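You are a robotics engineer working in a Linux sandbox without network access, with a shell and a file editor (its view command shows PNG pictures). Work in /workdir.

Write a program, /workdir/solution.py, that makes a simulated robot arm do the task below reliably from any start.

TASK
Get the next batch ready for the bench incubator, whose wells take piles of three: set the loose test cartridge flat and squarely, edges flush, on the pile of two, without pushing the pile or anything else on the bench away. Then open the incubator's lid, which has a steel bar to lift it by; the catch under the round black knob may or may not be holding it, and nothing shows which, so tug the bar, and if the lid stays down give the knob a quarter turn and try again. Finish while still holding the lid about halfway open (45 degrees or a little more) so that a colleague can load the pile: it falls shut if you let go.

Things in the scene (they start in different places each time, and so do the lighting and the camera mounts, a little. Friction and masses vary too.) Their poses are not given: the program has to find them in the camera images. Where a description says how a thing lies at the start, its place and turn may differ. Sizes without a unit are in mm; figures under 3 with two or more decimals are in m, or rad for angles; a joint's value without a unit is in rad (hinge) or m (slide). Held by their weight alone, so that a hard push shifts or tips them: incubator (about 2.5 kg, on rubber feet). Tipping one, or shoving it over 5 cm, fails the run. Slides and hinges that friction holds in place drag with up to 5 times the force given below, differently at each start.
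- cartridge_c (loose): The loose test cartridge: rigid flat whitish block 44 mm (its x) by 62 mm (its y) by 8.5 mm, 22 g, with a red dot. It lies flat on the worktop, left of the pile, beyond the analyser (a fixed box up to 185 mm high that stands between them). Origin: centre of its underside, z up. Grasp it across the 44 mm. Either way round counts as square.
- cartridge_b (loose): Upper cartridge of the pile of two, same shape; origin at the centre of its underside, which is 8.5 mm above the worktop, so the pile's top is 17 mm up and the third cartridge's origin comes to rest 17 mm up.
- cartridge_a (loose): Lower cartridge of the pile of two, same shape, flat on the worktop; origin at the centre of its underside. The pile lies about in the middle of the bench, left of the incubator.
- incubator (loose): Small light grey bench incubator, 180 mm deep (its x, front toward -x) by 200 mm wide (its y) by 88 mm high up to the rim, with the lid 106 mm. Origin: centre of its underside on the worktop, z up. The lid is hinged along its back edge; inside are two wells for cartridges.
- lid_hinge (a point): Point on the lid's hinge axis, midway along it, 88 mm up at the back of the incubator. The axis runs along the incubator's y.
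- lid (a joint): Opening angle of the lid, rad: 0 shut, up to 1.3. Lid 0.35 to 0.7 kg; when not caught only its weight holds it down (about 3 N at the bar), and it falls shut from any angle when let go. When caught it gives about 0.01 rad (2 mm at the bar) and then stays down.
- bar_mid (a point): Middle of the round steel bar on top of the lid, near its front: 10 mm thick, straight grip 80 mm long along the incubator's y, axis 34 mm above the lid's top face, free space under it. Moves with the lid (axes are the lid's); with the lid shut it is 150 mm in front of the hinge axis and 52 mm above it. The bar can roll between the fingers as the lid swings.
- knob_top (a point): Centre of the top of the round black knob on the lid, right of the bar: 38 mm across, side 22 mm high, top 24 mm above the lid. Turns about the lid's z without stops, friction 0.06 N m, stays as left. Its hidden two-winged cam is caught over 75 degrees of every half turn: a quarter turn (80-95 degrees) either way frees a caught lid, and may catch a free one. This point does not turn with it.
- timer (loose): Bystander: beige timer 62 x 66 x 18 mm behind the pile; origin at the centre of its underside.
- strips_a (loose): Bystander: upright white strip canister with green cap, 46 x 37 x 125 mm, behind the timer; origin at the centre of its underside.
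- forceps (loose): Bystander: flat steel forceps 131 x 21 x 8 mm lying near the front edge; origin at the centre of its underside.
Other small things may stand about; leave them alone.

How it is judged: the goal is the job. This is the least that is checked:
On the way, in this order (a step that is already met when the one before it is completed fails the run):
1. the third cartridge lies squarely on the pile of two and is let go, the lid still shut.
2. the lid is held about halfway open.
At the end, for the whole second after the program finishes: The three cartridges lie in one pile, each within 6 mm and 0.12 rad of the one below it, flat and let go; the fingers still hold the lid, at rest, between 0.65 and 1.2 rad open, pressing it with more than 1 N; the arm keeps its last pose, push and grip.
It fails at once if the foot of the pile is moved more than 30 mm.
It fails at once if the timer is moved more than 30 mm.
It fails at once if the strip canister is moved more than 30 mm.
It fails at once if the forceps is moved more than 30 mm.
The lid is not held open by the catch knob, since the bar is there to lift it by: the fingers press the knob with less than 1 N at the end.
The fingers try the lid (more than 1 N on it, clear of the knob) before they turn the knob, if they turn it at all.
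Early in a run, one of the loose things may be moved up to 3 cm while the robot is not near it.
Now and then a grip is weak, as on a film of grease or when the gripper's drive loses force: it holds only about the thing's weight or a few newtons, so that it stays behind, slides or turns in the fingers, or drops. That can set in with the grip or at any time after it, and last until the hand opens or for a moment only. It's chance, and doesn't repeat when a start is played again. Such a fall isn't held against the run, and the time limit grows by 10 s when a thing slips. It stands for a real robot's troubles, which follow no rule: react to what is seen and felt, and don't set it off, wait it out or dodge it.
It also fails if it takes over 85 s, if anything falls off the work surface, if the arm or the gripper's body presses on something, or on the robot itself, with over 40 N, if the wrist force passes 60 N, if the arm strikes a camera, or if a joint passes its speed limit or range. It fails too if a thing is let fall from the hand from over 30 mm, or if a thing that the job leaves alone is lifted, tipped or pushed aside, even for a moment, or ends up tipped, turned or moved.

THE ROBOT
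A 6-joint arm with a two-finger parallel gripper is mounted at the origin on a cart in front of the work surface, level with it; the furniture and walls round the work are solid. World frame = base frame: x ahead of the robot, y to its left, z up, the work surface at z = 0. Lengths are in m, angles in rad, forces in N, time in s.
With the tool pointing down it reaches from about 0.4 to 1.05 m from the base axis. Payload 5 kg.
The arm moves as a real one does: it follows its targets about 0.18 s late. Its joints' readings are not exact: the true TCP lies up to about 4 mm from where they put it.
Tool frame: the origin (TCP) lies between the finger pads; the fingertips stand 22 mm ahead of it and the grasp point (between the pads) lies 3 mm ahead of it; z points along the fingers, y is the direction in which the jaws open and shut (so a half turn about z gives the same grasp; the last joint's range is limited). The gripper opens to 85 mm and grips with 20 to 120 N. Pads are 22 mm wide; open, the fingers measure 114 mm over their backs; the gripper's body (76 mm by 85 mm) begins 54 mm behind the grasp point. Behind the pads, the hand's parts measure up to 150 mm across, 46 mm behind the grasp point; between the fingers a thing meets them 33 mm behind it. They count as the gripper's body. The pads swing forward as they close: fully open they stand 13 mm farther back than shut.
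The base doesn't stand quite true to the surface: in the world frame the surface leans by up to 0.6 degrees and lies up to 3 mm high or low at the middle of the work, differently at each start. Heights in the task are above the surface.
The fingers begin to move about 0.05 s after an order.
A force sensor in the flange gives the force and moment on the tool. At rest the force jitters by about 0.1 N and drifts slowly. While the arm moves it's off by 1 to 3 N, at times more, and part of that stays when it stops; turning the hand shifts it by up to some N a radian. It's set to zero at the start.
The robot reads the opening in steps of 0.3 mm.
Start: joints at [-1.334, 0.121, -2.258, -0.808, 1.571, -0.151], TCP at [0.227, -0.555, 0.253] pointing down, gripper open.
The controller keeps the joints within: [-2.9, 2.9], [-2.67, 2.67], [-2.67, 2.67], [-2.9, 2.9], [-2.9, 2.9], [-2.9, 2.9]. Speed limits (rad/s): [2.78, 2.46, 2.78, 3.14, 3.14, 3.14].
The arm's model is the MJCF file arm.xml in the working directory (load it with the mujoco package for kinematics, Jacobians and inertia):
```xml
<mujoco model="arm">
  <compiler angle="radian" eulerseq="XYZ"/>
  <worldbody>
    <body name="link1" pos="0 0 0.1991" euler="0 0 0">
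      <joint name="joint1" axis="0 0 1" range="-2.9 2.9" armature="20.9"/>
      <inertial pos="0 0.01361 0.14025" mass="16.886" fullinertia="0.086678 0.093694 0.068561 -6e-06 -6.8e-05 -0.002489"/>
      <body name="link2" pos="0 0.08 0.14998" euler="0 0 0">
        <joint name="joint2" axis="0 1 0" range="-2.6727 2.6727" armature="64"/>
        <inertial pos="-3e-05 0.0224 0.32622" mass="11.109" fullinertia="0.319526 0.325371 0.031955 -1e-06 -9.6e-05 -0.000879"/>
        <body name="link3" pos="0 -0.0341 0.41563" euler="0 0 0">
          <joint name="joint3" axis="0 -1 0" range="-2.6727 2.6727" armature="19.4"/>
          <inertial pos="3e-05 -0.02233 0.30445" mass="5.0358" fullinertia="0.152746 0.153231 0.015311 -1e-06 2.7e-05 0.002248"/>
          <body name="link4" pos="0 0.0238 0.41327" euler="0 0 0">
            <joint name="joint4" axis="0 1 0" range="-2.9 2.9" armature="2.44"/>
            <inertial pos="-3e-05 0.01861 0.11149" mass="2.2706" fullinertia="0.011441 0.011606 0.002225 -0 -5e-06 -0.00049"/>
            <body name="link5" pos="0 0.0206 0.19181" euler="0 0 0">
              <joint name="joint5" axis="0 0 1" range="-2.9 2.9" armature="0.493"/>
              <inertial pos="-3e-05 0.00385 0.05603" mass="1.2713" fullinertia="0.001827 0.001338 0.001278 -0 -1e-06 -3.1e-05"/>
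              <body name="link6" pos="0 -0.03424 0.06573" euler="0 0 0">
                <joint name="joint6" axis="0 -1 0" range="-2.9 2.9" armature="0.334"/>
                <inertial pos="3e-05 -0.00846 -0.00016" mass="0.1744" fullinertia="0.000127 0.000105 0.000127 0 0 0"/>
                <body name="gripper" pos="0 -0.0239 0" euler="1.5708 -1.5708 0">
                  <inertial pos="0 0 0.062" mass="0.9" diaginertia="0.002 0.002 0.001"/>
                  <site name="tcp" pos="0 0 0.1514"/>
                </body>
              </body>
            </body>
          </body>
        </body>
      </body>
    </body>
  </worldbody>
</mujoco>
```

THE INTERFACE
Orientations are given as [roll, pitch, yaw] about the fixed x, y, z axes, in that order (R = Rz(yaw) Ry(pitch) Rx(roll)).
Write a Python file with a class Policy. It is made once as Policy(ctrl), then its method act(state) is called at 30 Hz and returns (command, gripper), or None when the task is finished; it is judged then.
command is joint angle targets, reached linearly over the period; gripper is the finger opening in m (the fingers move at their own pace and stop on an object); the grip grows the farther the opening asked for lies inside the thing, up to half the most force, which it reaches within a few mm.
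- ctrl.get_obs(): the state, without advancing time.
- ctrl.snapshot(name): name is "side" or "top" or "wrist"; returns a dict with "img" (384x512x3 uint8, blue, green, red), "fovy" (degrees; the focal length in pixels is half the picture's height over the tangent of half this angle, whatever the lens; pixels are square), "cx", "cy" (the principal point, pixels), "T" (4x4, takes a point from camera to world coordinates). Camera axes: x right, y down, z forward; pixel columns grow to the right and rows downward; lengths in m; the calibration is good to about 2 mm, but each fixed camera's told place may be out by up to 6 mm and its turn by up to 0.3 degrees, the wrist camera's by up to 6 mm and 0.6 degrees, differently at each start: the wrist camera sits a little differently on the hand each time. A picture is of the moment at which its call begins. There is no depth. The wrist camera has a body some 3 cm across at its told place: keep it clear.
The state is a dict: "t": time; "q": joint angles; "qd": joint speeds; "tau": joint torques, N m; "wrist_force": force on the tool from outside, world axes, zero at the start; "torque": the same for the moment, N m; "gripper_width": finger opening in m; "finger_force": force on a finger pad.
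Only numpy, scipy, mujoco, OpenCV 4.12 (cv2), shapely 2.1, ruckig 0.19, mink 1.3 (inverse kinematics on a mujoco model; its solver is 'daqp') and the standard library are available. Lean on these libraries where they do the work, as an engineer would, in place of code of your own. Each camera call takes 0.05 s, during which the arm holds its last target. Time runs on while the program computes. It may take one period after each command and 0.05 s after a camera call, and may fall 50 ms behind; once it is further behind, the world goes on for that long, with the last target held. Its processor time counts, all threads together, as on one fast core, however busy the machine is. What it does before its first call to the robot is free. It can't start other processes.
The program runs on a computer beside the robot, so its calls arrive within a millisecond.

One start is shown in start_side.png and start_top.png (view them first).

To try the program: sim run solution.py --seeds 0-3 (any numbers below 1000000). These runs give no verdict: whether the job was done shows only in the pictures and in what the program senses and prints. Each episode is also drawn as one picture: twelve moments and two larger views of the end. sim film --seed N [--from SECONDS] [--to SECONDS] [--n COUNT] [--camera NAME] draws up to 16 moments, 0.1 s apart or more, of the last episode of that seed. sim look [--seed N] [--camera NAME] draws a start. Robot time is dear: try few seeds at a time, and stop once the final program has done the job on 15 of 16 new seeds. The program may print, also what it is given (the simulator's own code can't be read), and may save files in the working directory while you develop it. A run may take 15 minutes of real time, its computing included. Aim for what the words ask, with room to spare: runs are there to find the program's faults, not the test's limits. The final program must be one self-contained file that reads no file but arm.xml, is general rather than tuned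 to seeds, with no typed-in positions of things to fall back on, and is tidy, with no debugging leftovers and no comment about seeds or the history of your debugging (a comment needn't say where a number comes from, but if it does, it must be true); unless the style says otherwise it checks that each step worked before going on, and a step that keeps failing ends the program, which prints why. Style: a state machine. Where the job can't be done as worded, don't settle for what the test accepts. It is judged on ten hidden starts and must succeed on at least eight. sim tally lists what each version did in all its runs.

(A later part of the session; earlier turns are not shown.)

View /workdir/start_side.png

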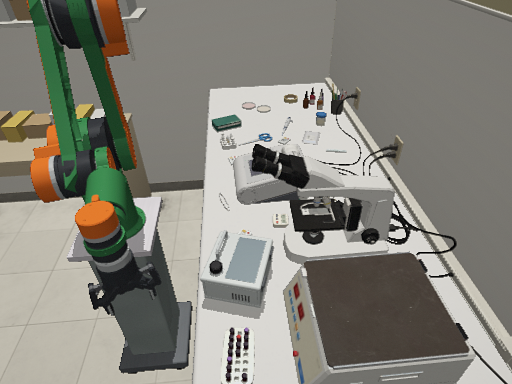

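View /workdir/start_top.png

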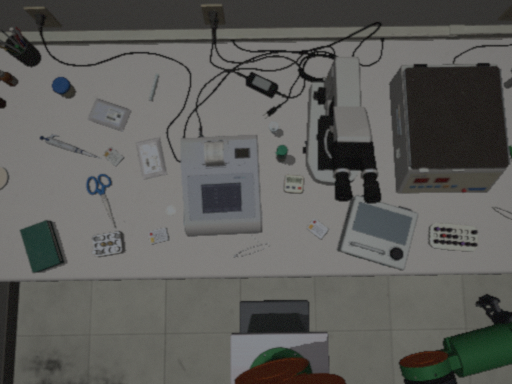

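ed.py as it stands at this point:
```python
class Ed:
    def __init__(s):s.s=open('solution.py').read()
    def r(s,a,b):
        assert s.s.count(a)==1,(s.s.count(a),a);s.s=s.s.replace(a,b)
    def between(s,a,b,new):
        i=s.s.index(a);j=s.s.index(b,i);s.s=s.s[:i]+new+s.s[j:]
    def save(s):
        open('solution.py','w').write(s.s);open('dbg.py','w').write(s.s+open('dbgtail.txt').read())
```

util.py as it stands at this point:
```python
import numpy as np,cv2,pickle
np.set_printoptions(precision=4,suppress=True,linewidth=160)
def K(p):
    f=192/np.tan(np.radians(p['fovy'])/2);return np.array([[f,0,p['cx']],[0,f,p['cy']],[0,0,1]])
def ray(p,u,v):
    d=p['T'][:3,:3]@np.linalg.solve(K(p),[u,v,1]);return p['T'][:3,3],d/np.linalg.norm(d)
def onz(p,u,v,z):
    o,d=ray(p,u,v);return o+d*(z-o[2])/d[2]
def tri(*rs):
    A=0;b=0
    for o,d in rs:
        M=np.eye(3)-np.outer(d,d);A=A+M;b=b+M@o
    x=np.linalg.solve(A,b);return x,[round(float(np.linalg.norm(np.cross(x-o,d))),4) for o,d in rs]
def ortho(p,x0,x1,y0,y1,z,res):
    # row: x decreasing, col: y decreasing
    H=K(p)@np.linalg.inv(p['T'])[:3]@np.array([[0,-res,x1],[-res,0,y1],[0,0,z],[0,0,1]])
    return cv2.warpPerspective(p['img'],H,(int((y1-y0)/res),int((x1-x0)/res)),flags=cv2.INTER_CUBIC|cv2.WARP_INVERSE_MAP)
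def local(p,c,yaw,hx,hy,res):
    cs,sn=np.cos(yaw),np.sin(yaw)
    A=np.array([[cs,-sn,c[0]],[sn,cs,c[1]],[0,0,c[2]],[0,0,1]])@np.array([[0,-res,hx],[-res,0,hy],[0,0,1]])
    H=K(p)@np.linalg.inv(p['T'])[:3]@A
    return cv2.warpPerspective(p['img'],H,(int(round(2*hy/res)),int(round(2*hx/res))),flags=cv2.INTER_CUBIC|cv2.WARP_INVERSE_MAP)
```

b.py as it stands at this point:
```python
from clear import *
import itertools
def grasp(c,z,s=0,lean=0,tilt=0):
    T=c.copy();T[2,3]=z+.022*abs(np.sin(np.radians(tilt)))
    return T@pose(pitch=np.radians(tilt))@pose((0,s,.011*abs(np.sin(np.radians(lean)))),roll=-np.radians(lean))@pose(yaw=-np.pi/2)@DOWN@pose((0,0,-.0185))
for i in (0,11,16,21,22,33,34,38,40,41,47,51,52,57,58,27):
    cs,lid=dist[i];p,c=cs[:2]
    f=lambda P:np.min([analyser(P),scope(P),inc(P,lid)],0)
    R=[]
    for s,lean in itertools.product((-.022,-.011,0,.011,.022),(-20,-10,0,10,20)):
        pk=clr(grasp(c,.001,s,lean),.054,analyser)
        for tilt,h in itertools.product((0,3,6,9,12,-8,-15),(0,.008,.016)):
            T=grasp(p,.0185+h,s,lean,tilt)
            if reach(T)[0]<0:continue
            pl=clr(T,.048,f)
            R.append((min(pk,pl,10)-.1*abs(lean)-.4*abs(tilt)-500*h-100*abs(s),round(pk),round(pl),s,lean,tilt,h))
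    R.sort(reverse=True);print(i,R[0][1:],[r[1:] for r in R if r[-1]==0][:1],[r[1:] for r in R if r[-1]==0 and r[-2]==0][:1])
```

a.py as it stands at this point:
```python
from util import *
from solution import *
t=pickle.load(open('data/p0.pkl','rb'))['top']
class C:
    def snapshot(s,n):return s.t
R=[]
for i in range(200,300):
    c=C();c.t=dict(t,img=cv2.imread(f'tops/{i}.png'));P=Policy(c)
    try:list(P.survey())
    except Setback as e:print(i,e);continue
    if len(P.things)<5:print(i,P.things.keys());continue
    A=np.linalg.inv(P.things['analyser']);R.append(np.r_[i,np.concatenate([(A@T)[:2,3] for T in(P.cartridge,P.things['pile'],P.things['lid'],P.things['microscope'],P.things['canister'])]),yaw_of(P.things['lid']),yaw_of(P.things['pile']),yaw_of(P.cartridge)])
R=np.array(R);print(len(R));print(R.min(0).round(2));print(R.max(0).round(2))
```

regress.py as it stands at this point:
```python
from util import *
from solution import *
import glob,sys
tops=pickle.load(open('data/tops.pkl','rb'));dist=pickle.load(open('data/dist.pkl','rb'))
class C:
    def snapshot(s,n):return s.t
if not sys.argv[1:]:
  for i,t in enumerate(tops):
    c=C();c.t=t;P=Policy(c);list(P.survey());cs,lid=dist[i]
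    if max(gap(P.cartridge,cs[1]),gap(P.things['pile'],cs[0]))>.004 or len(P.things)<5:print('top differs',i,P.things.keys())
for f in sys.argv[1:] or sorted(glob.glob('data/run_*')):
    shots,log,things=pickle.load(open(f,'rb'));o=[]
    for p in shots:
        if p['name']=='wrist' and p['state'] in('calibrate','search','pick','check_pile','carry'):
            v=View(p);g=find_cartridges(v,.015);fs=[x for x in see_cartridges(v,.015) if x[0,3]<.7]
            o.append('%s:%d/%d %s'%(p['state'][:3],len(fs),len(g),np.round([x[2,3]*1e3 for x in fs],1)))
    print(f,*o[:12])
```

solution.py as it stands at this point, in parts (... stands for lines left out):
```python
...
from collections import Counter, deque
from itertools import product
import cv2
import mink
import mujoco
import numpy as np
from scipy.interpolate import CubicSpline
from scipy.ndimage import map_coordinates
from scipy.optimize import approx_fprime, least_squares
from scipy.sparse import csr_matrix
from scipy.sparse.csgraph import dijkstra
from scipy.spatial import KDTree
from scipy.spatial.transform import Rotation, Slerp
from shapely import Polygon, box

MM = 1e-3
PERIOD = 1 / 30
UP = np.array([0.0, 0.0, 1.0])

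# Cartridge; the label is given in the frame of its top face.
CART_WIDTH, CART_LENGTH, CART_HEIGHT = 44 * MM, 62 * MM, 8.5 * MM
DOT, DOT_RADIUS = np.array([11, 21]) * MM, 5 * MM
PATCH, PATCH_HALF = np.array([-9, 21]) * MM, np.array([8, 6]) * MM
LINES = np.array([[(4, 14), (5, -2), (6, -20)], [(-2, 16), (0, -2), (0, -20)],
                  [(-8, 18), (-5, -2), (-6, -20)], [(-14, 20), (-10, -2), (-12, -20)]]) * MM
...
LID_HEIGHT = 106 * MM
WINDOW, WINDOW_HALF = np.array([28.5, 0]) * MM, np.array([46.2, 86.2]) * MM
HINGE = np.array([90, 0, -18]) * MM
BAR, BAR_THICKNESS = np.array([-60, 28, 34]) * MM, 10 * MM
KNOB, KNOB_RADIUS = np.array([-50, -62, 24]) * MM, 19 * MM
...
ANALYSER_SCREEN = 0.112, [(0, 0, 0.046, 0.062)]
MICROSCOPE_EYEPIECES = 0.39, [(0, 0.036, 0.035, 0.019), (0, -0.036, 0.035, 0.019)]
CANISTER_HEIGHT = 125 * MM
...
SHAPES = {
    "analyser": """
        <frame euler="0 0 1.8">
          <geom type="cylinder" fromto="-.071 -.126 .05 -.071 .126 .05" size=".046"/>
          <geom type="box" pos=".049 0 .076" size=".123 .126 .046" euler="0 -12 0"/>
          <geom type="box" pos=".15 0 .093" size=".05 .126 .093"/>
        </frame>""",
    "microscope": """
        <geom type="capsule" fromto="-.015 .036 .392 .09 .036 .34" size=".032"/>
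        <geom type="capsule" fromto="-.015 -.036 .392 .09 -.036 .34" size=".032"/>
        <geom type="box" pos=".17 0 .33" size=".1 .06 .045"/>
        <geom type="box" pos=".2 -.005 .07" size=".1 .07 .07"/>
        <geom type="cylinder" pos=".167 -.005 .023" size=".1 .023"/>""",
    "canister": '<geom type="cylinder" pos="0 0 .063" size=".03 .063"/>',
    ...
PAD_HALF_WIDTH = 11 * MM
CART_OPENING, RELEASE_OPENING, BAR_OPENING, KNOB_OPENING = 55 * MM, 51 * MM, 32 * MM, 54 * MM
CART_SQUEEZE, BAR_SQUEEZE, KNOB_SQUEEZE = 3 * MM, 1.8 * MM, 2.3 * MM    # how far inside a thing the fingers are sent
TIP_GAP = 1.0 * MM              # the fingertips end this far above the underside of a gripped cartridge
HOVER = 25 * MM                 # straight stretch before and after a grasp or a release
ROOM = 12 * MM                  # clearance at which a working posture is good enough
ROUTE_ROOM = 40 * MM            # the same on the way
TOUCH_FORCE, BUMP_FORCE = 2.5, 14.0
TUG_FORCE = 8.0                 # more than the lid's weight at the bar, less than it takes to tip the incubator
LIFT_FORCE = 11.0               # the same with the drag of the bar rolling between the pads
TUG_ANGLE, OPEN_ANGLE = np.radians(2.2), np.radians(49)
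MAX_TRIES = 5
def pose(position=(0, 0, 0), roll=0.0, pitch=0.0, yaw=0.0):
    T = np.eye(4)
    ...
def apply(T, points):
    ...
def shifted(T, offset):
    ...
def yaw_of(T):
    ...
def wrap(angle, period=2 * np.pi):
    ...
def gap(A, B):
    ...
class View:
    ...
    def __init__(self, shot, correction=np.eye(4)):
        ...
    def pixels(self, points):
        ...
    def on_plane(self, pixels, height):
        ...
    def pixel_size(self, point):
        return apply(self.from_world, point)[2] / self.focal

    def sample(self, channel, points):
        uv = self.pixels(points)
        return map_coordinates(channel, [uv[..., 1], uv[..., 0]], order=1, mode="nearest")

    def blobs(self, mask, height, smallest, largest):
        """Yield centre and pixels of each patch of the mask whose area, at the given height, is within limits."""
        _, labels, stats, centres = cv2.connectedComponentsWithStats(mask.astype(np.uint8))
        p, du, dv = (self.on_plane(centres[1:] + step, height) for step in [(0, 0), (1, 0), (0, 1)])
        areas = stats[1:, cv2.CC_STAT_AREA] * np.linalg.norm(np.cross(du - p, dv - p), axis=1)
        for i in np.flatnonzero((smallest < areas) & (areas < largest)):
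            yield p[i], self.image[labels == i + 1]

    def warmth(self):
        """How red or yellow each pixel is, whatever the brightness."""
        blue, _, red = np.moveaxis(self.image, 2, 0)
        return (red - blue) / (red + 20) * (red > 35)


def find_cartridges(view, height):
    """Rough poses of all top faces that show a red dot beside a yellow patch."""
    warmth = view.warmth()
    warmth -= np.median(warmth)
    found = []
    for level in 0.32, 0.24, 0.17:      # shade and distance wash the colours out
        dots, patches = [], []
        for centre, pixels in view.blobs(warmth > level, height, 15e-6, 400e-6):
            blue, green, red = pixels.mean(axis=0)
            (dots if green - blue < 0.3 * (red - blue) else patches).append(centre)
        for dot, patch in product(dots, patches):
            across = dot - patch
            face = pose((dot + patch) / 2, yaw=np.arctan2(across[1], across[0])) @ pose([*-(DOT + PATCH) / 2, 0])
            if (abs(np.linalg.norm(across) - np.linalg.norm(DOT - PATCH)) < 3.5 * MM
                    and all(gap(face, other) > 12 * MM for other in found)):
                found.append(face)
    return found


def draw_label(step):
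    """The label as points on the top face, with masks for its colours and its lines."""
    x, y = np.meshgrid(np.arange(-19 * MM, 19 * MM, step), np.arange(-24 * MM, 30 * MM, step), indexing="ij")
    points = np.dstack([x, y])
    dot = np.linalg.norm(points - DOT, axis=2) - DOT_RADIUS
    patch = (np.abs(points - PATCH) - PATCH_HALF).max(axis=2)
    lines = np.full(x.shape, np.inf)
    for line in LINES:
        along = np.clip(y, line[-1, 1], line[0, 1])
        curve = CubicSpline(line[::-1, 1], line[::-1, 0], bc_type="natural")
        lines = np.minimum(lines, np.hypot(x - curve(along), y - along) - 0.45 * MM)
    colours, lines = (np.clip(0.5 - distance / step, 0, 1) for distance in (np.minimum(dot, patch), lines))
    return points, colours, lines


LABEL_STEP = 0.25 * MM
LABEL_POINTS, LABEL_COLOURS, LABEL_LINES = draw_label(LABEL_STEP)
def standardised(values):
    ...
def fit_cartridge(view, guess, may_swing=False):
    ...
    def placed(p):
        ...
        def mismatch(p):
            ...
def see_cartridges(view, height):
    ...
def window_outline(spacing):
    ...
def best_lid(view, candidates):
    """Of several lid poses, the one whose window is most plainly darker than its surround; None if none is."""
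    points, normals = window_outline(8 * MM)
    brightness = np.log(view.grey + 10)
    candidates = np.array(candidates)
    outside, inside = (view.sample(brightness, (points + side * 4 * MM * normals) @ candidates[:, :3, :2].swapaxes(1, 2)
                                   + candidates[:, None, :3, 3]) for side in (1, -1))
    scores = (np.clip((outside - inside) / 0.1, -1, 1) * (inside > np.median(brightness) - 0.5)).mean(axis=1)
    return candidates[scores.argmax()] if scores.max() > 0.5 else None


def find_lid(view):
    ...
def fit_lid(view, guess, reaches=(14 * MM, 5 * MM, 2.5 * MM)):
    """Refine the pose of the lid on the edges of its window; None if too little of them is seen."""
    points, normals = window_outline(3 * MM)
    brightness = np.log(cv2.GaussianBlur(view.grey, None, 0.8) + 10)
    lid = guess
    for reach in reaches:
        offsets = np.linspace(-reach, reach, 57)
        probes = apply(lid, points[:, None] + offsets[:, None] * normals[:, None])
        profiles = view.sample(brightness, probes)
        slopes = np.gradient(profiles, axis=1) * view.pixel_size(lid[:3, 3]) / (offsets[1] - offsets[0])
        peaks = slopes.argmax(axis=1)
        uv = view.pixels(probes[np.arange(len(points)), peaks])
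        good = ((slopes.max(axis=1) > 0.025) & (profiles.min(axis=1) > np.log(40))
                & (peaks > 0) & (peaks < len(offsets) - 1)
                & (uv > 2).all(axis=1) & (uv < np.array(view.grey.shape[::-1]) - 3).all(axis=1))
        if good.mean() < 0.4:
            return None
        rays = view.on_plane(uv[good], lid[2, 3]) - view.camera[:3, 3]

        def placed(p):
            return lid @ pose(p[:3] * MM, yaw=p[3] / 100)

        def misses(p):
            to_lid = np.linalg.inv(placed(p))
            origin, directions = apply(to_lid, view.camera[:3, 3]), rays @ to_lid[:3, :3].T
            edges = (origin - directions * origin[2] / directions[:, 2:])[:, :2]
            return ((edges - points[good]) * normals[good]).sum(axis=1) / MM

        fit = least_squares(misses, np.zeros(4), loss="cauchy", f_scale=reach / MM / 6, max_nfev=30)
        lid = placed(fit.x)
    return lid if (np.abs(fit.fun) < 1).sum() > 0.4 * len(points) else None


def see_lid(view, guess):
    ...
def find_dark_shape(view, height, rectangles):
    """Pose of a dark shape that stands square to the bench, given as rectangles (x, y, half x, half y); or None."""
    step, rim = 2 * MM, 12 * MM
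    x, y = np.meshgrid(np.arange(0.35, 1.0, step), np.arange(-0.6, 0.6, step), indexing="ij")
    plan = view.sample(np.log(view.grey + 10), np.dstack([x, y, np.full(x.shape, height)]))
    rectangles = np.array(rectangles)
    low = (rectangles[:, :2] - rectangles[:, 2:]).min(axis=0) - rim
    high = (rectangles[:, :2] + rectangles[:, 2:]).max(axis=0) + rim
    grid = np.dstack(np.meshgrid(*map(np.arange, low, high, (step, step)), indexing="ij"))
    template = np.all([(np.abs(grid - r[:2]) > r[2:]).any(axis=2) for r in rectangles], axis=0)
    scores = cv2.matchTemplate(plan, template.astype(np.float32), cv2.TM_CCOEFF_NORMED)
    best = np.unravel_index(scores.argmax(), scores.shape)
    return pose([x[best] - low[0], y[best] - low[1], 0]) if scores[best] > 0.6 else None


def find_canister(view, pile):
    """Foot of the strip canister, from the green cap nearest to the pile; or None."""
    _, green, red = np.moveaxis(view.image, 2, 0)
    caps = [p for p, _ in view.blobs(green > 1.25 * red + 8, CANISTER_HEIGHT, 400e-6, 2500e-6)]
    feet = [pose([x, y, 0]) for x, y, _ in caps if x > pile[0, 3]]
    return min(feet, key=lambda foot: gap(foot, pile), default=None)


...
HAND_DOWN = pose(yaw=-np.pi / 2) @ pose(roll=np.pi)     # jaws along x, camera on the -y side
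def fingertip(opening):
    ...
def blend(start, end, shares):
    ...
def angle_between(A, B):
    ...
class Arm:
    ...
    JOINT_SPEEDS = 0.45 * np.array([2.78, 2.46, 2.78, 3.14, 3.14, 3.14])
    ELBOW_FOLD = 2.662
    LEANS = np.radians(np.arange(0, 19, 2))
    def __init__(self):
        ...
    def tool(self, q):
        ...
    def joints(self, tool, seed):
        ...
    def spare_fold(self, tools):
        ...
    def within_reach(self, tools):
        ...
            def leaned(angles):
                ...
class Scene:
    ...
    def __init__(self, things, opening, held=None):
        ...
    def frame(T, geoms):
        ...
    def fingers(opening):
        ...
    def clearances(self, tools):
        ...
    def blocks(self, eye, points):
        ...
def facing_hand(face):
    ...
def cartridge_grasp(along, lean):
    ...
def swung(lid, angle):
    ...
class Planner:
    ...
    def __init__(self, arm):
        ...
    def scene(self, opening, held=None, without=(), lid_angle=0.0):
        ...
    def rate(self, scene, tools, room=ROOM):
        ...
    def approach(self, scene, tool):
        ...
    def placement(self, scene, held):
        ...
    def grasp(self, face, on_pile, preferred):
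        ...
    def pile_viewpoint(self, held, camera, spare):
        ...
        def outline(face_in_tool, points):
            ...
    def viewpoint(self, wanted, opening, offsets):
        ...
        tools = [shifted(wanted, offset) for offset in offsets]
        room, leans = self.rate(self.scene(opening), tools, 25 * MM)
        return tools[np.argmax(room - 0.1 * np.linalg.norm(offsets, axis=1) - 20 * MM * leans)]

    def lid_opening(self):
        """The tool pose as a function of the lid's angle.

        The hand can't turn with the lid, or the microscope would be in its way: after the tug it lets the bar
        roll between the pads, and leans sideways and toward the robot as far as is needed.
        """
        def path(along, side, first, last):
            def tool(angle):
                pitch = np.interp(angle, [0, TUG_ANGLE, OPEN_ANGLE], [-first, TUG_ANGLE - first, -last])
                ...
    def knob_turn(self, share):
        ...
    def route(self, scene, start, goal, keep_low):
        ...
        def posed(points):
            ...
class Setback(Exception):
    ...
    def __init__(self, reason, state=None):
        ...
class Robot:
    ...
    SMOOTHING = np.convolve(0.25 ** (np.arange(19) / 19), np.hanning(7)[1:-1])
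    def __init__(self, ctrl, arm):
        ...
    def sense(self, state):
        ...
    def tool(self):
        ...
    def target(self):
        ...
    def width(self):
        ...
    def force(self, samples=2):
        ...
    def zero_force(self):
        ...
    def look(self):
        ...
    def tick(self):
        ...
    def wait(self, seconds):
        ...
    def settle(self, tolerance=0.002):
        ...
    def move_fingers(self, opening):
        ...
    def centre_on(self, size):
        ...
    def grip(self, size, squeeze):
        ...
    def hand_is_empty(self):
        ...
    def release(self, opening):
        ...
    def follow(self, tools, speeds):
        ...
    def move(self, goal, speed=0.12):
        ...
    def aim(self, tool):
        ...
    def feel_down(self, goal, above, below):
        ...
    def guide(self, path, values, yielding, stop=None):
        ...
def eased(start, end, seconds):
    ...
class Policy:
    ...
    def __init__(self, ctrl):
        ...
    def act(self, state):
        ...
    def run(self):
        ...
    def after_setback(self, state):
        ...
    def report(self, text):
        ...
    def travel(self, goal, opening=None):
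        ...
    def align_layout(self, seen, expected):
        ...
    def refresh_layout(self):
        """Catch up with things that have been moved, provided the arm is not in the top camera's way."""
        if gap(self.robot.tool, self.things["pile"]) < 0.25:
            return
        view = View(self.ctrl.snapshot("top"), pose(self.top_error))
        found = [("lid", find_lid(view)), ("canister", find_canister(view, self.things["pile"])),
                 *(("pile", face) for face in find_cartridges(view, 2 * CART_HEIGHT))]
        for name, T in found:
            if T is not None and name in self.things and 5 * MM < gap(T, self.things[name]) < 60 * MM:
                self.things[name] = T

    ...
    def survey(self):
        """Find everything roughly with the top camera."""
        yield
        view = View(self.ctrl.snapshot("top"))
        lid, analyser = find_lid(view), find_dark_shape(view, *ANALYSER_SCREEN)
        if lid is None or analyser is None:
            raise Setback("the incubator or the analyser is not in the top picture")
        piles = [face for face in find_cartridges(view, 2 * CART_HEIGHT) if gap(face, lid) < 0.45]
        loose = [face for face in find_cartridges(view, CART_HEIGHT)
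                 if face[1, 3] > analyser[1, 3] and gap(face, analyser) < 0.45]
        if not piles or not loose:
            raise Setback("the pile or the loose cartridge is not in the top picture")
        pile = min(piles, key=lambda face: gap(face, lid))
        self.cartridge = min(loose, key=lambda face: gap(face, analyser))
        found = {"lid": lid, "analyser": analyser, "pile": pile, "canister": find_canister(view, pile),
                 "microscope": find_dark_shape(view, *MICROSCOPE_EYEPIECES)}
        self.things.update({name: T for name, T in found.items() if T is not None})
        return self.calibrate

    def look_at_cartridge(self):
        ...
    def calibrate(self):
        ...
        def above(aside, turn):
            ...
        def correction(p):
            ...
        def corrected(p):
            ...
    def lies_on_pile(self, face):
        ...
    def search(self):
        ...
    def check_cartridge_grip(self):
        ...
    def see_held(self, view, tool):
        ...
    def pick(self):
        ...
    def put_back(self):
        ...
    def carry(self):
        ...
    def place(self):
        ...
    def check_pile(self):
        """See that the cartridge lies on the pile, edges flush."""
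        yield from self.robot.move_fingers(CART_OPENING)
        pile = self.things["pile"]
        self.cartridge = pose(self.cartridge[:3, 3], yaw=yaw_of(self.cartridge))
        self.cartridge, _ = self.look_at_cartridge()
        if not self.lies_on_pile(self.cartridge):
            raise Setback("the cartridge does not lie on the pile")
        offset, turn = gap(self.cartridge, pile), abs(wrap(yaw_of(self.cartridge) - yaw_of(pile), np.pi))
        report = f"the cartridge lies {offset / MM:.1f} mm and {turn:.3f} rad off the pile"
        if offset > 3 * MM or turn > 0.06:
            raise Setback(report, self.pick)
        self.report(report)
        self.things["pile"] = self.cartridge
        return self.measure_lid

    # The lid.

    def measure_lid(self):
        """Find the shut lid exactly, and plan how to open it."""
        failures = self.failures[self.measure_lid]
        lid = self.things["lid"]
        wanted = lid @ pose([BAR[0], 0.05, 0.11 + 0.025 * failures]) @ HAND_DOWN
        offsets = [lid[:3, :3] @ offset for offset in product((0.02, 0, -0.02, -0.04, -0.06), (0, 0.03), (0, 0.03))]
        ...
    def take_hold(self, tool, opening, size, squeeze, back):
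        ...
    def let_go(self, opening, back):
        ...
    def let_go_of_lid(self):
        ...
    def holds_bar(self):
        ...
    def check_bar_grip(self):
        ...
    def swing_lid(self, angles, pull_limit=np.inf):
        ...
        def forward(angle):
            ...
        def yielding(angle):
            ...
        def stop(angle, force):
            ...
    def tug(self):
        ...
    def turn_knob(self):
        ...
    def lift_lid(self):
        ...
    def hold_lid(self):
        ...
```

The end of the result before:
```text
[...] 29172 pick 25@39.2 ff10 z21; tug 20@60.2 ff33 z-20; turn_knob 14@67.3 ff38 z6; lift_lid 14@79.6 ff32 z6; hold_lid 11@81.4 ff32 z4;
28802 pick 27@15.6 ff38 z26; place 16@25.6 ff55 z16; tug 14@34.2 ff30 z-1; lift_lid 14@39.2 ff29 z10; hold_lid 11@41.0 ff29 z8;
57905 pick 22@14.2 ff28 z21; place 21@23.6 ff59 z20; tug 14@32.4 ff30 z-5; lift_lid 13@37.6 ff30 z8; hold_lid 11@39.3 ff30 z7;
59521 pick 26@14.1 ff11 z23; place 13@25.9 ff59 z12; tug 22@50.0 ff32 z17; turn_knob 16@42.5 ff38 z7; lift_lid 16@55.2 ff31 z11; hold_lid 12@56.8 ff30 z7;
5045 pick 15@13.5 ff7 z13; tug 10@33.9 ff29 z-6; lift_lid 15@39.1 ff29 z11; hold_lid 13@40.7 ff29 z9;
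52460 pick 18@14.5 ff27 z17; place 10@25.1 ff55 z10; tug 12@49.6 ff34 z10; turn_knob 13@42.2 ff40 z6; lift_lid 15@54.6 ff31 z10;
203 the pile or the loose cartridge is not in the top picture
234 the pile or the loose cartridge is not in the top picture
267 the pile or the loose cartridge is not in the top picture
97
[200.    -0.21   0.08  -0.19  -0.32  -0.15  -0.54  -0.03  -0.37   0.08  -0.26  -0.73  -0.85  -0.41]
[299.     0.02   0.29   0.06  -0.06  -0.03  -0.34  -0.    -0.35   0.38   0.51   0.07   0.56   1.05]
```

```bash
cd /workdir; cat >> a.py <<'E'
bad=[int(r[0]) for r in R if r[10]>-.1];print(bad,R[R[:,10]>-.1][:,9:11])
rows=[]
for i in [203,234,267]+bad[:2]:
    v=View(dict(t,img=cv2.imread(f'tops/{i}.png')));w=v.warmth();w-=np.median(w);print(i,[c[:2,3].round(2) for c in find_cartridges(v,.012)])
    rows.append(np.hstack([cv2.resize(x[135:275,110:380],None,fx=3,fy=3,interpolation=0) for x in(v.image.astype(np.uint8),np.dstack([np.clip(w*600,0,255)]*3).astype(np.uint8))]))
    for lv in(.32,.24,.17,.12):print('  ',lv,[(c[:2].round(3).tolist(),len(p),round(float((p.mean(0)[1]-p.mean(0)[0])/(p.mean(0)[2]-p.mean(0)[0])),2)) for c,p in v.blobs(w>lv,.012,5e-6,900e-6) if .33<c[0]<.66 and -.2<c[1]<.5])
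cv2.imwrite('m.png',np.vstack(rows))
E
python3 a.py
```

View /workdir/m.png

```text
203 the pile or the loose cartridge is not in the top picture
234 the pile or the loose cartridge is not in the top picture
267 the pile or the loose cartridge is not in the top picture
97
[200.    -0.21   0.08  -0.19  -0.32  -0.15  -0.54  -0.03  -0.37   0.08  -0.26  -0.73  -0.85  -0.41]
[299.     0.02   0.29   0.06  -0.06  -0.03  -0.34  -0.    -0.35   0.38   0.51   0.07   0.56   1.05]
[296] [[0.3785 0.5066]]
203 [array([0.41, 0.49]), array([0.77, 0.58])]
   0.32 [([0.604, -0.038], 3, 0.13), ([0.525, -0.065], 1, 0.63), ([0.389, 0.491], 7, 0.61)]
   0.24 [([0.604, -0.039], 6, 0.14), ([0.525, -0.065], 7, 0.61), ([0.389, 0.492], 10, 0.61)]
   0.17 [([0.604, -0.038], 8, 0.17), ([0.545, -0.075], 1, 0.07), ([0.526, -0.066], 10, 0.61), ([0.389, 0.492], 16, 0.6)]
   0.12 [([0.605, -0.039], 13, 0.22), ([0.545, -0.073], 2, 0.09), ([0.527, -0.066], 12, 0.61), ([0.389, 0.491], 19, 0.6)]
234 [array([0.74, 0.58]), array([0.53, 0.43])]
   0.32 [([0.63, -0.004], 3, 0.09), ([0.534, 0.453], 1, 0.0), ([0.517, 0.445], 6, 0.64), ([0.495, -0.007], 6, 0.65)]
   0.24 [([0.63, -0.005], 7, 0.11), ([0.533, 0.454], 3, -0.03), ([0.516, 0.444], 12, 0.64), ([0.515, -0.012], 1, 0.04), ([0.494, -0.006], 8, 0.64)]
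   0.17 [([0.629, -0.005], 10, 0.13), ([0.533, 0.454], 5, -0.05), ([0.515, 0.444], 13, 0.64), ([0.515, -0.012], 1, 0.04), ([0.493, -0.007], 13, 0.63)]
   0.12 [([0.629, -0.006], 13, 0.15), ([0.533, 0.453], 7, -0.06), ([0.515, 0.444], 16, 0.64), ([0.514, -0.011], 3, 0.0), ([0.494, -0.007], 15, 0.63)]
267 [array([0.75, 0.56]), array([0.54, 0.42])]
   0.32 [([0.592, -0.031], 2, 0.08), ([0.521, 0.434], 5, 0.6), ([0.423, -0.02], 2, 0.6)]
   0.24 [([0.59, -0.03], 5, 0.11), ([0.539, 0.441], 4, 0.03), ([0.52, 0.433], 10, 0.59), ([0.423, -0.02], 6, 0.6)]
   0.17 [([0.591, -0.03], 11, 0.16), ([0.539, 0.441], 4, 0.03), ([0.521, 0.433], 14, 0.59), ([0.443, -0.015], 1, 0.03), ([0.421, -0.02], 8, 0.59)]
   0.12 [([0.591, -0.03], 12, 0.18), ([0.539, 0.441], 4, 0.03), ([0.521, 0.433], 17, 0.58), ([0.441, -0.015], 2, 0.04), ([0.422, -0.02], 12, 0.59)]
296 [array([0.77, 0.55]), array([ 0.54, -0.05]), array([0.41, 0.26])]
   0.32 [([0.406, 0.284], 1, 0.56)]
   0.24 [([0.627, -0.034], 4, 0.13), ([0.53, -0.032], 2, 0.57), ([0.425, 0.284], 1, 0.04), ([0.406, 0.286], 6, 0.57)]
   0.17 [([0.627, -0.032], 6, 0.15), ([0.548, -0.034], 2, 0.08), ([0.529, -0.032], 9, 0.56), ([0.424, 0.283], 4, 0.06), ([0.404, 0.286], 12, 0.57)]
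   0.12 [([0.627, -0.033], 7, 0.16), ([0.55, -0.034], 4, 0.1), ([0.53, -0.032], 12, 0.57), ([0.424, 0.283], 4, 0.06), ([0.405, 0.286], 15, 0.56)]
```

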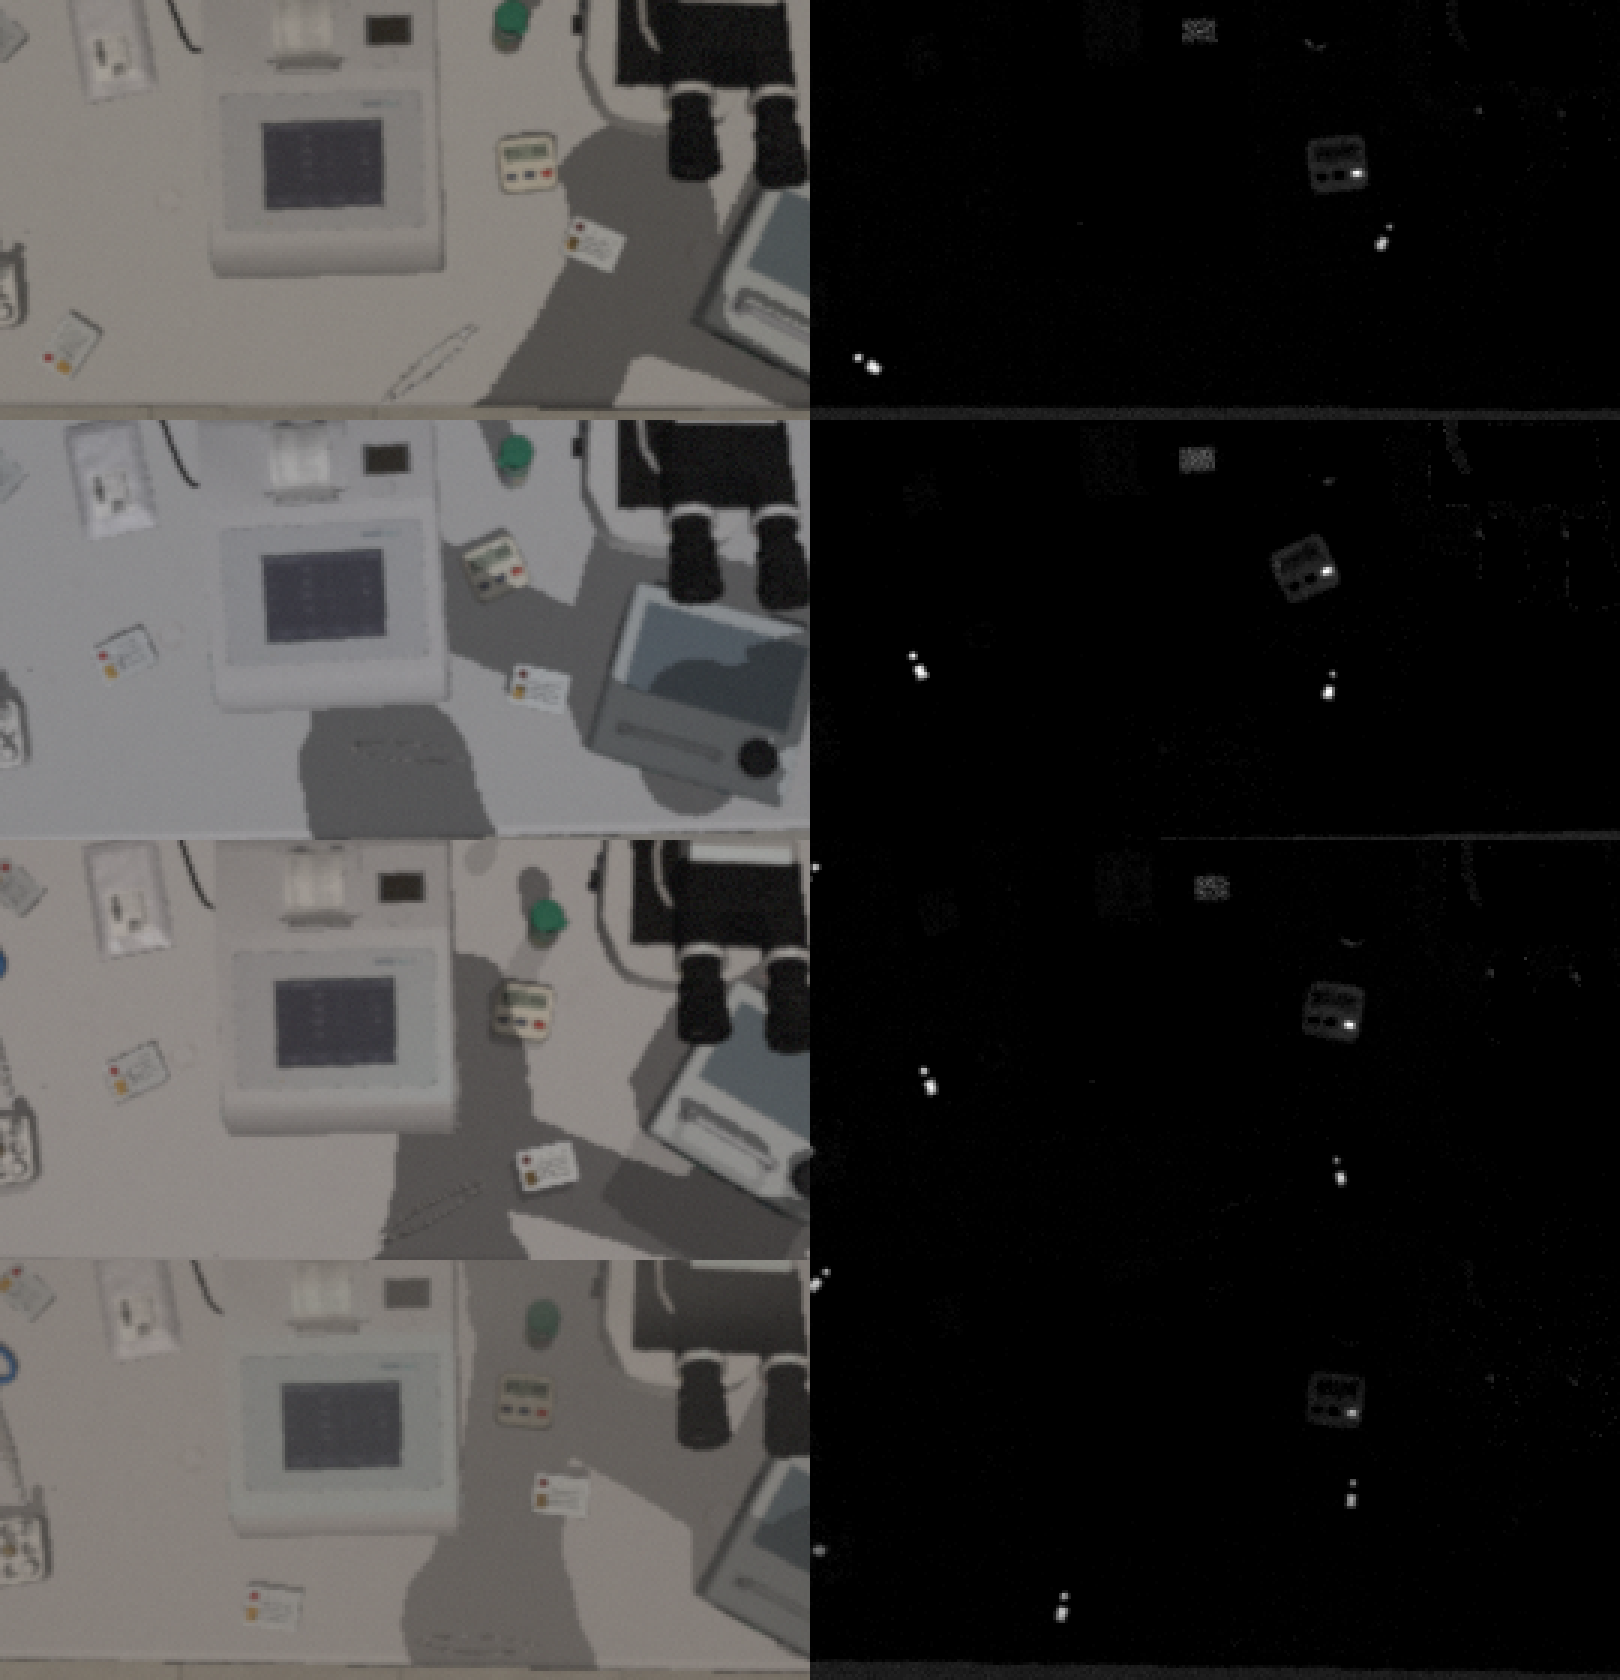

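```bash
cd /workdir; python3 - <<'E'
from ed import Ed
e=Ed()
e.between("    found = []\n    for level in","def draw_label",'''    dots, patches = [], []
    for level in 0.3, 0.22, 0.16, 0.11, 0.07:       # shade and distance wash the colours out, the dot's most
        for centre, pixels in view.blobs(warmth > level, height, 20e-6, 400e-6):
            blue, green, red = pixels.mean(axis=0)
            if green - blue < 0.3 * (red - blue):
                dots.append(centre)
            elif level > 0.15:
                patches.append(centre)
    found = []
    for dot, patch in product(dots, patches):
        across = dot - patch
        if abs(np.linalg.norm(across) - np.linalg.norm(DOT - PATCH)) < 3.5 * MM:
            face = pose((dot + patch) / 2, yaw=np.arctan2(across[1], across[0])) @ pose([*-(DOT + PATCH) / 2, 0])
            if all(gap(face, other) > 15 * MM for other in found):
                found.append(face)
    return found


''')
e.between('    """Foot of the strip canister',"\n\n\n# ----",'''    """Foot of the strip canister, from its green cap behind the pile; or None."""
    blue, green, red = np.moveaxis(view.image, 2, 0)
    caps = view.blobs((green > 1.2 * red + 4) & (green > blue + 4), CANISTER_HEIGHT, 400e-6, 2500e-6)
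    feet = [pose([x, y, 0]) for (x, y, _), _ in caps if x > pile[0, 3]]
    return min((foot for foot in feet if gap(foot, pile) < 0.5), key=lambda foot: gap(foot, pile), default=None)''')
e.save()
E
cat > a.py <<'E'
from util import *
import time
src=open('solution.py').read().replace("    return candidates[scores.argmax()]","    SC.append(scores.max())\n    return candidates[scores.argmax()]").replace("    return pose([x[best]","    SC.append(scores[best])\n    return pose([x[best]")
SC=[];exec(src)
t=pickle.load(open('data/p0.pkl','rb'))['top']
class C:
    def snapshot(s,n):return s.t
R=[];S=[];N=[];tm=[]
for i in [*range(60),*range(200,300)]:
    c=C();c.t=dict(t,img=cv2.imread(f'tops/{i}.png'));P=Policy(c);SC.clear();t0=time.process_time()
    try:list(P.survey())
    except Setback as e:print(i,e);continue
    tm.append(time.process_time()-t0)
    if len(P.things)<5:print(i,P.things.keys());continue
    S.append(list(SC));cs=[x for x in find_cartridges(View(c.t),.012) if .3<x[0,3]<.72 and -.6<x[1,3]<.7]
    if len(cs)!=2:print(i,[x[:2,3].round(2) for x in cs])
    A=np.linalg.inv(P.things['analyser']);R.append(np.r_[i,np.concatenate([(A@T)[:2,3] for T in(P.cartridge,P.things['pile'],P.things['lid'],P.things['microscope'],P.things['canister'])]),yaw_of(P.things['lid']),yaw_of(P.things['pile']),yaw_of(P.cartridge)])
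R=np.array(R);print(len(R),max(tm));print(R.min(0).round(2));print(R.max(0).round(2));print(np.sort(S,axis=0)[:6].T)
E
python3 a.py; python3 regress.py data/run_22519.pkl data/run_2316.pkl data/run_20969.pkl data/run_23166.pkl
```

```text
7 [array([ 0.68, -0.55]), array([0.58, 0.  ]), array([0.4, 0.4])]
23 [array([ 0.65, -0.54]), array([ 0.58, -0.07]), array([0.55, 0.42])]
35 dict_keys(['lid', 'analyser', 'pile', 'microscope'])
43 [array([ 0.68, -0.57]), array([ 0.51, -0.04]), array([0.43, 0.4 ])]
51 [array([ 0.64, -0.1 ]), array([ 0.62, -0.57]), array([0.44, 0.39])]
54 [array([0.42, 0.45]), array([ 0.65, -0.55]), array([ 0.47, -0.06])]
57 [array([0.54, 0.37]), array([0.43, 0.06]), array([ 0.72, -0.5 ]), array([ 0.69, -0.53])]
58 [array([ 0.66, -0.54]), array([ 0.6, -0.1]), array([0.54, 0.46])]
214 [array([ 0.65, -0.59]), array([ 0.42, -0.07]), array([0.4, 0.4])]
219 [array([ 0.67, -0.55]), array([0.47, 0.12]), array([0.46, 0.44])]
224 dict_keys(['lid', 'analyser', 'pile', 'microscope'])
227 [array([ 0.65, -0.55]), array([0.49, 0.48]), array([ 0.53, -0.03])]
254 [array([ 0.65, -0.58]), array([ 0.51, -0.04]), array([0.4 , 0.46])]
257 [array([ 0.65, -0.55]), array([ 0.65, -0.04]), array([0.44, 0.43])]
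274 [array([ 0.64, -0.58]), array([ 0.47, -0.02]), array([0.53, 0.44])]
279 [array([0.72, 0.58]), array([0.54, 0.02]), array([0.49, 0.45])]
296 dict_keys(['lid', 'analyser', 'pile', 'microscope'])
157 4.520161805999976
[ 0.   -0.21  0.11 -0.18 -0.34 -0.15 -0.54 -0.03 -0.38  0.08 -0.27 -0.73 -0.85 -0.41]
[299.     0.03   0.29   0.06  -0.06  -0.03  -0.34  -0.    -0.35   0.27  -0.15   0.07   0.67   1.23]
[[0.5035 0.5414 0.5805 0.5899 0.6441 0.6579]
 [0.903  0.9054 0.9071 0.9077 0.9087 0.9087]
 [0.7618 0.787  0.81   0.8121 0.8227 0.8236]]
data/run_22519.pkl cal:1/1 [13.9] sea:1/2 [14.3] sea:1/2 [14.4] sea:1/2 [13.7] sea:1/2 [14.] cal:1/1 [14.7] sea:1/2 [14.3] cal:1/1 [14.5] sea:1/2 [13.6] cal:1/1 [15.2] sea:1/2 [13.7] cal:1/1 [14.5]
data/run_2316.pkl cal:1/1 [8.7] cal:1/1 [8.9] cal:1/1 [8.] pic:1/1 [10.1] pic:0/0 [] car:1/1 [16.9] che:1/1 [25.8]
data/run_20969.pkl cal:1/1 [6.4] cal:1/1 [8.7] cal:1/1 [6.3] pic:1/1 [5.3] pic:1/1 [39.4] car:1/1 [15.6] sea:1/1 [24.7] che:1/1 [24.4] pic:1/1 [24.3] pic:0/0 [] car:1/1 [15.9] che:1/1 [23.6]
data/run_23166.pkl cal:1/1 [5.9] cal:1/1 [4.5] cal:1/1 [3.8] pic:1/1 [3.9] pic:1/1 [38.4] sea:1/1 [4.6] pic:1/1 [2.8] pic:1/1 [37.8] car:1/1 [7.6] che:1/1 [18.7]
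```

```bash
cd /workdir; python3 - <<'E'
from ed import Ed
e=Ed()
e.between("    def blobs(self","    def warmth",'''    def blobs(self, mask, height, smallest, largest):
        """Centres and mean colours of the mask's patches whose area, at the given height, is within limits."""
        count, labels, stats, centres = cv2.connectedComponentsWithStats(mask.astype(np.uint8))
        p, du, dv = (self.on_plane(centres + step, height) for step in [(0, 0), (1, 0), (0, 1)])
        sizes = stats[:, cv2.CC_STAT_AREA]
        areas = sizes * np.linalg.norm(np.cross(du - p, dv - p), axis=1)
        sums = np.transpose([np.bincount(labels[mask], channel, count) for channel in self.image[mask].T])
        keep = (smallest < areas) & (areas < largest)
        return p[keep], sums[keep] / sizes[keep, None]

''')
e.between("    dots, patches = [], []\n","def draw_label",'''    dots = patches = np.empty((0, 3))
    for level in 0.3, 0.22, 0.16, 0.11, 0.07:       # shade and distance wash the colours out, the dot's most
        centres, colours = view.blobs(warmth > level, height, 20e-6, 400e-6)
        blue, green, red = colours.T
        is_red = green - blue < 0.3 * (red - blue)
        dots = np.vstack([dots, centres[is_red]])
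        if level > 0.15:
            patches = np.vstack([patches, centres[~is_red]])
    found = []
    for i, j in np.argwhere(np.abs(cdist(dots, patches) - np.linalg.norm(DOT - PATCH)) < 3.5 * MM):
        across = dots[i] - patches[j]
        face = pose((dots[i] + patches[j]) / 2, yaw=np.arctan2(across[1], across[0])) @ pose([*-(DOT + PATCH) / 2, 0])
        if all(gap(face, other) > 15 * MM for other in found):
            found.append(face)
    return found


''')
e.r("from scipy.spatial import KDTree\n","from scipy.spatial import KDTree\nfrom scipy.spatial.distance import cdist\n")
e.r("    caps = view.blobs((green > 1.2 * red + 4) & (green > blue + 4)","    caps, _ = view.blobs((green > 1.2 * red + 4) & (green > blue)")
e.r("for (x, y, _), _ in caps","for x, y, _ in caps")
e.r("if gap(face, lid) < 0.45]","\n                 if lid[1, 3] < face[1, 3] < analyser[1, 3] and gap(face, lid) < 0.45]")
e.s=e.s.replace("2 * CART_HEIGHT) \n","2 * CART_HEIGHT)\n")
e.r('''    scores = (np.clip((outside - inside) / 0.1, -1, 1) * (inside > np.median(brightness) - 0.5)).mean(axis=1)
''','''    contrast = outside - inside
    scores = (np.clip(contrast / 0.1, -1, 1) * (contrast < 0.65)).mean(axis=1)      # black things don't count
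''')
e.r("scores.max() > 0.5 else","scores.max() > 0.45 else")
e.save()
s=open('a.py').read().replace("SC.append(scores.max())","SC.append(scores.max());SC.append(-scores[np.linalg.norm(candidates[:,:2,3]-candidates[scores.argmax(),:2,3],axis=1)>.05].max())").replace("-.6<x[1,3]","-.4<x[1,3]");open('a.py','w').write(s)
E
python3 a.py; cat > b.py <<'E'
from util import *
import glob
src=open('solution.py').read().replace("    return candidates[scores.argmax()]","    SC.append(scores.max())\n    return candidates[scores.argmax()]").replace("    return lid if (np.abs","    SC.append((np.abs(fit.fun) < 1).sum()/len(points))\n    return lid if (np.abs")
SC=[];exec(src)
for f in glob.glob('data/run_*'):
    shots,log,things=pickle.load(open(f,'rb'))
    for p in shots:
        if p['state']=='measure_lid':SC.clear();L=see_lid(View(p),shifted(things['lid'],(.015,-.02,-.008)));print(np.round(SC,2),round(gap(L,things['lid'])*1e3),end='; ')
E
python3 b.py
```

```text
279 [array([0.72, 0.58]), array([0.54, 0.02]), array([0.49, 0.45])]
296 dict_keys(['lid', 'analyser', 'pile', 'microscope'])
159 2.915172065
[ 0.   -0.21  0.11 -0.18 -0.34 -0.15 -0.54 -0.03 -0.38  0.08 -0.27 -0.73 -0.85 -0.41]
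[299.     0.03   0.3    0.06  -0.06  -0.03  -0.34  -0.    -0.35   0.27  -0.15   0.07   0.67   1.23]
[[ 0.5414  0.5899  0.6285  0.6298  0.6561  0.673 ]
 [-0.7415 -0.6398 -0.5953 -0.5934 -0.5844 -0.5752]
 [ 0.903   0.9054  0.9071  0.9077  0.9087  0.9087]
 [ 0.7618  0.787   0.81    0.8121  0.8227  0.8236]]
[0.75 0.82] 2; [0.95 0.99] 5; [1.   0.99] 0; [1. 1.] 1; [0.96 0.99] 0; [0.97 0.93] 3; [0.78 0.83] 1; [0.94 0.99] 1; [0.84 0.98] 4; [0.88 1.  ] 6; [0.81 0.82] 3; [0.81 1.  ] 6; [0.94 1.  ] 6; [0.97 0.99] 1; [0.81 1.  ] 3; [0.98 0.92] 5; [1.   0.99] 5; [0.81 0.83] 6; [0.83 1.  ] 4; [0.75 0.92] 1;
```

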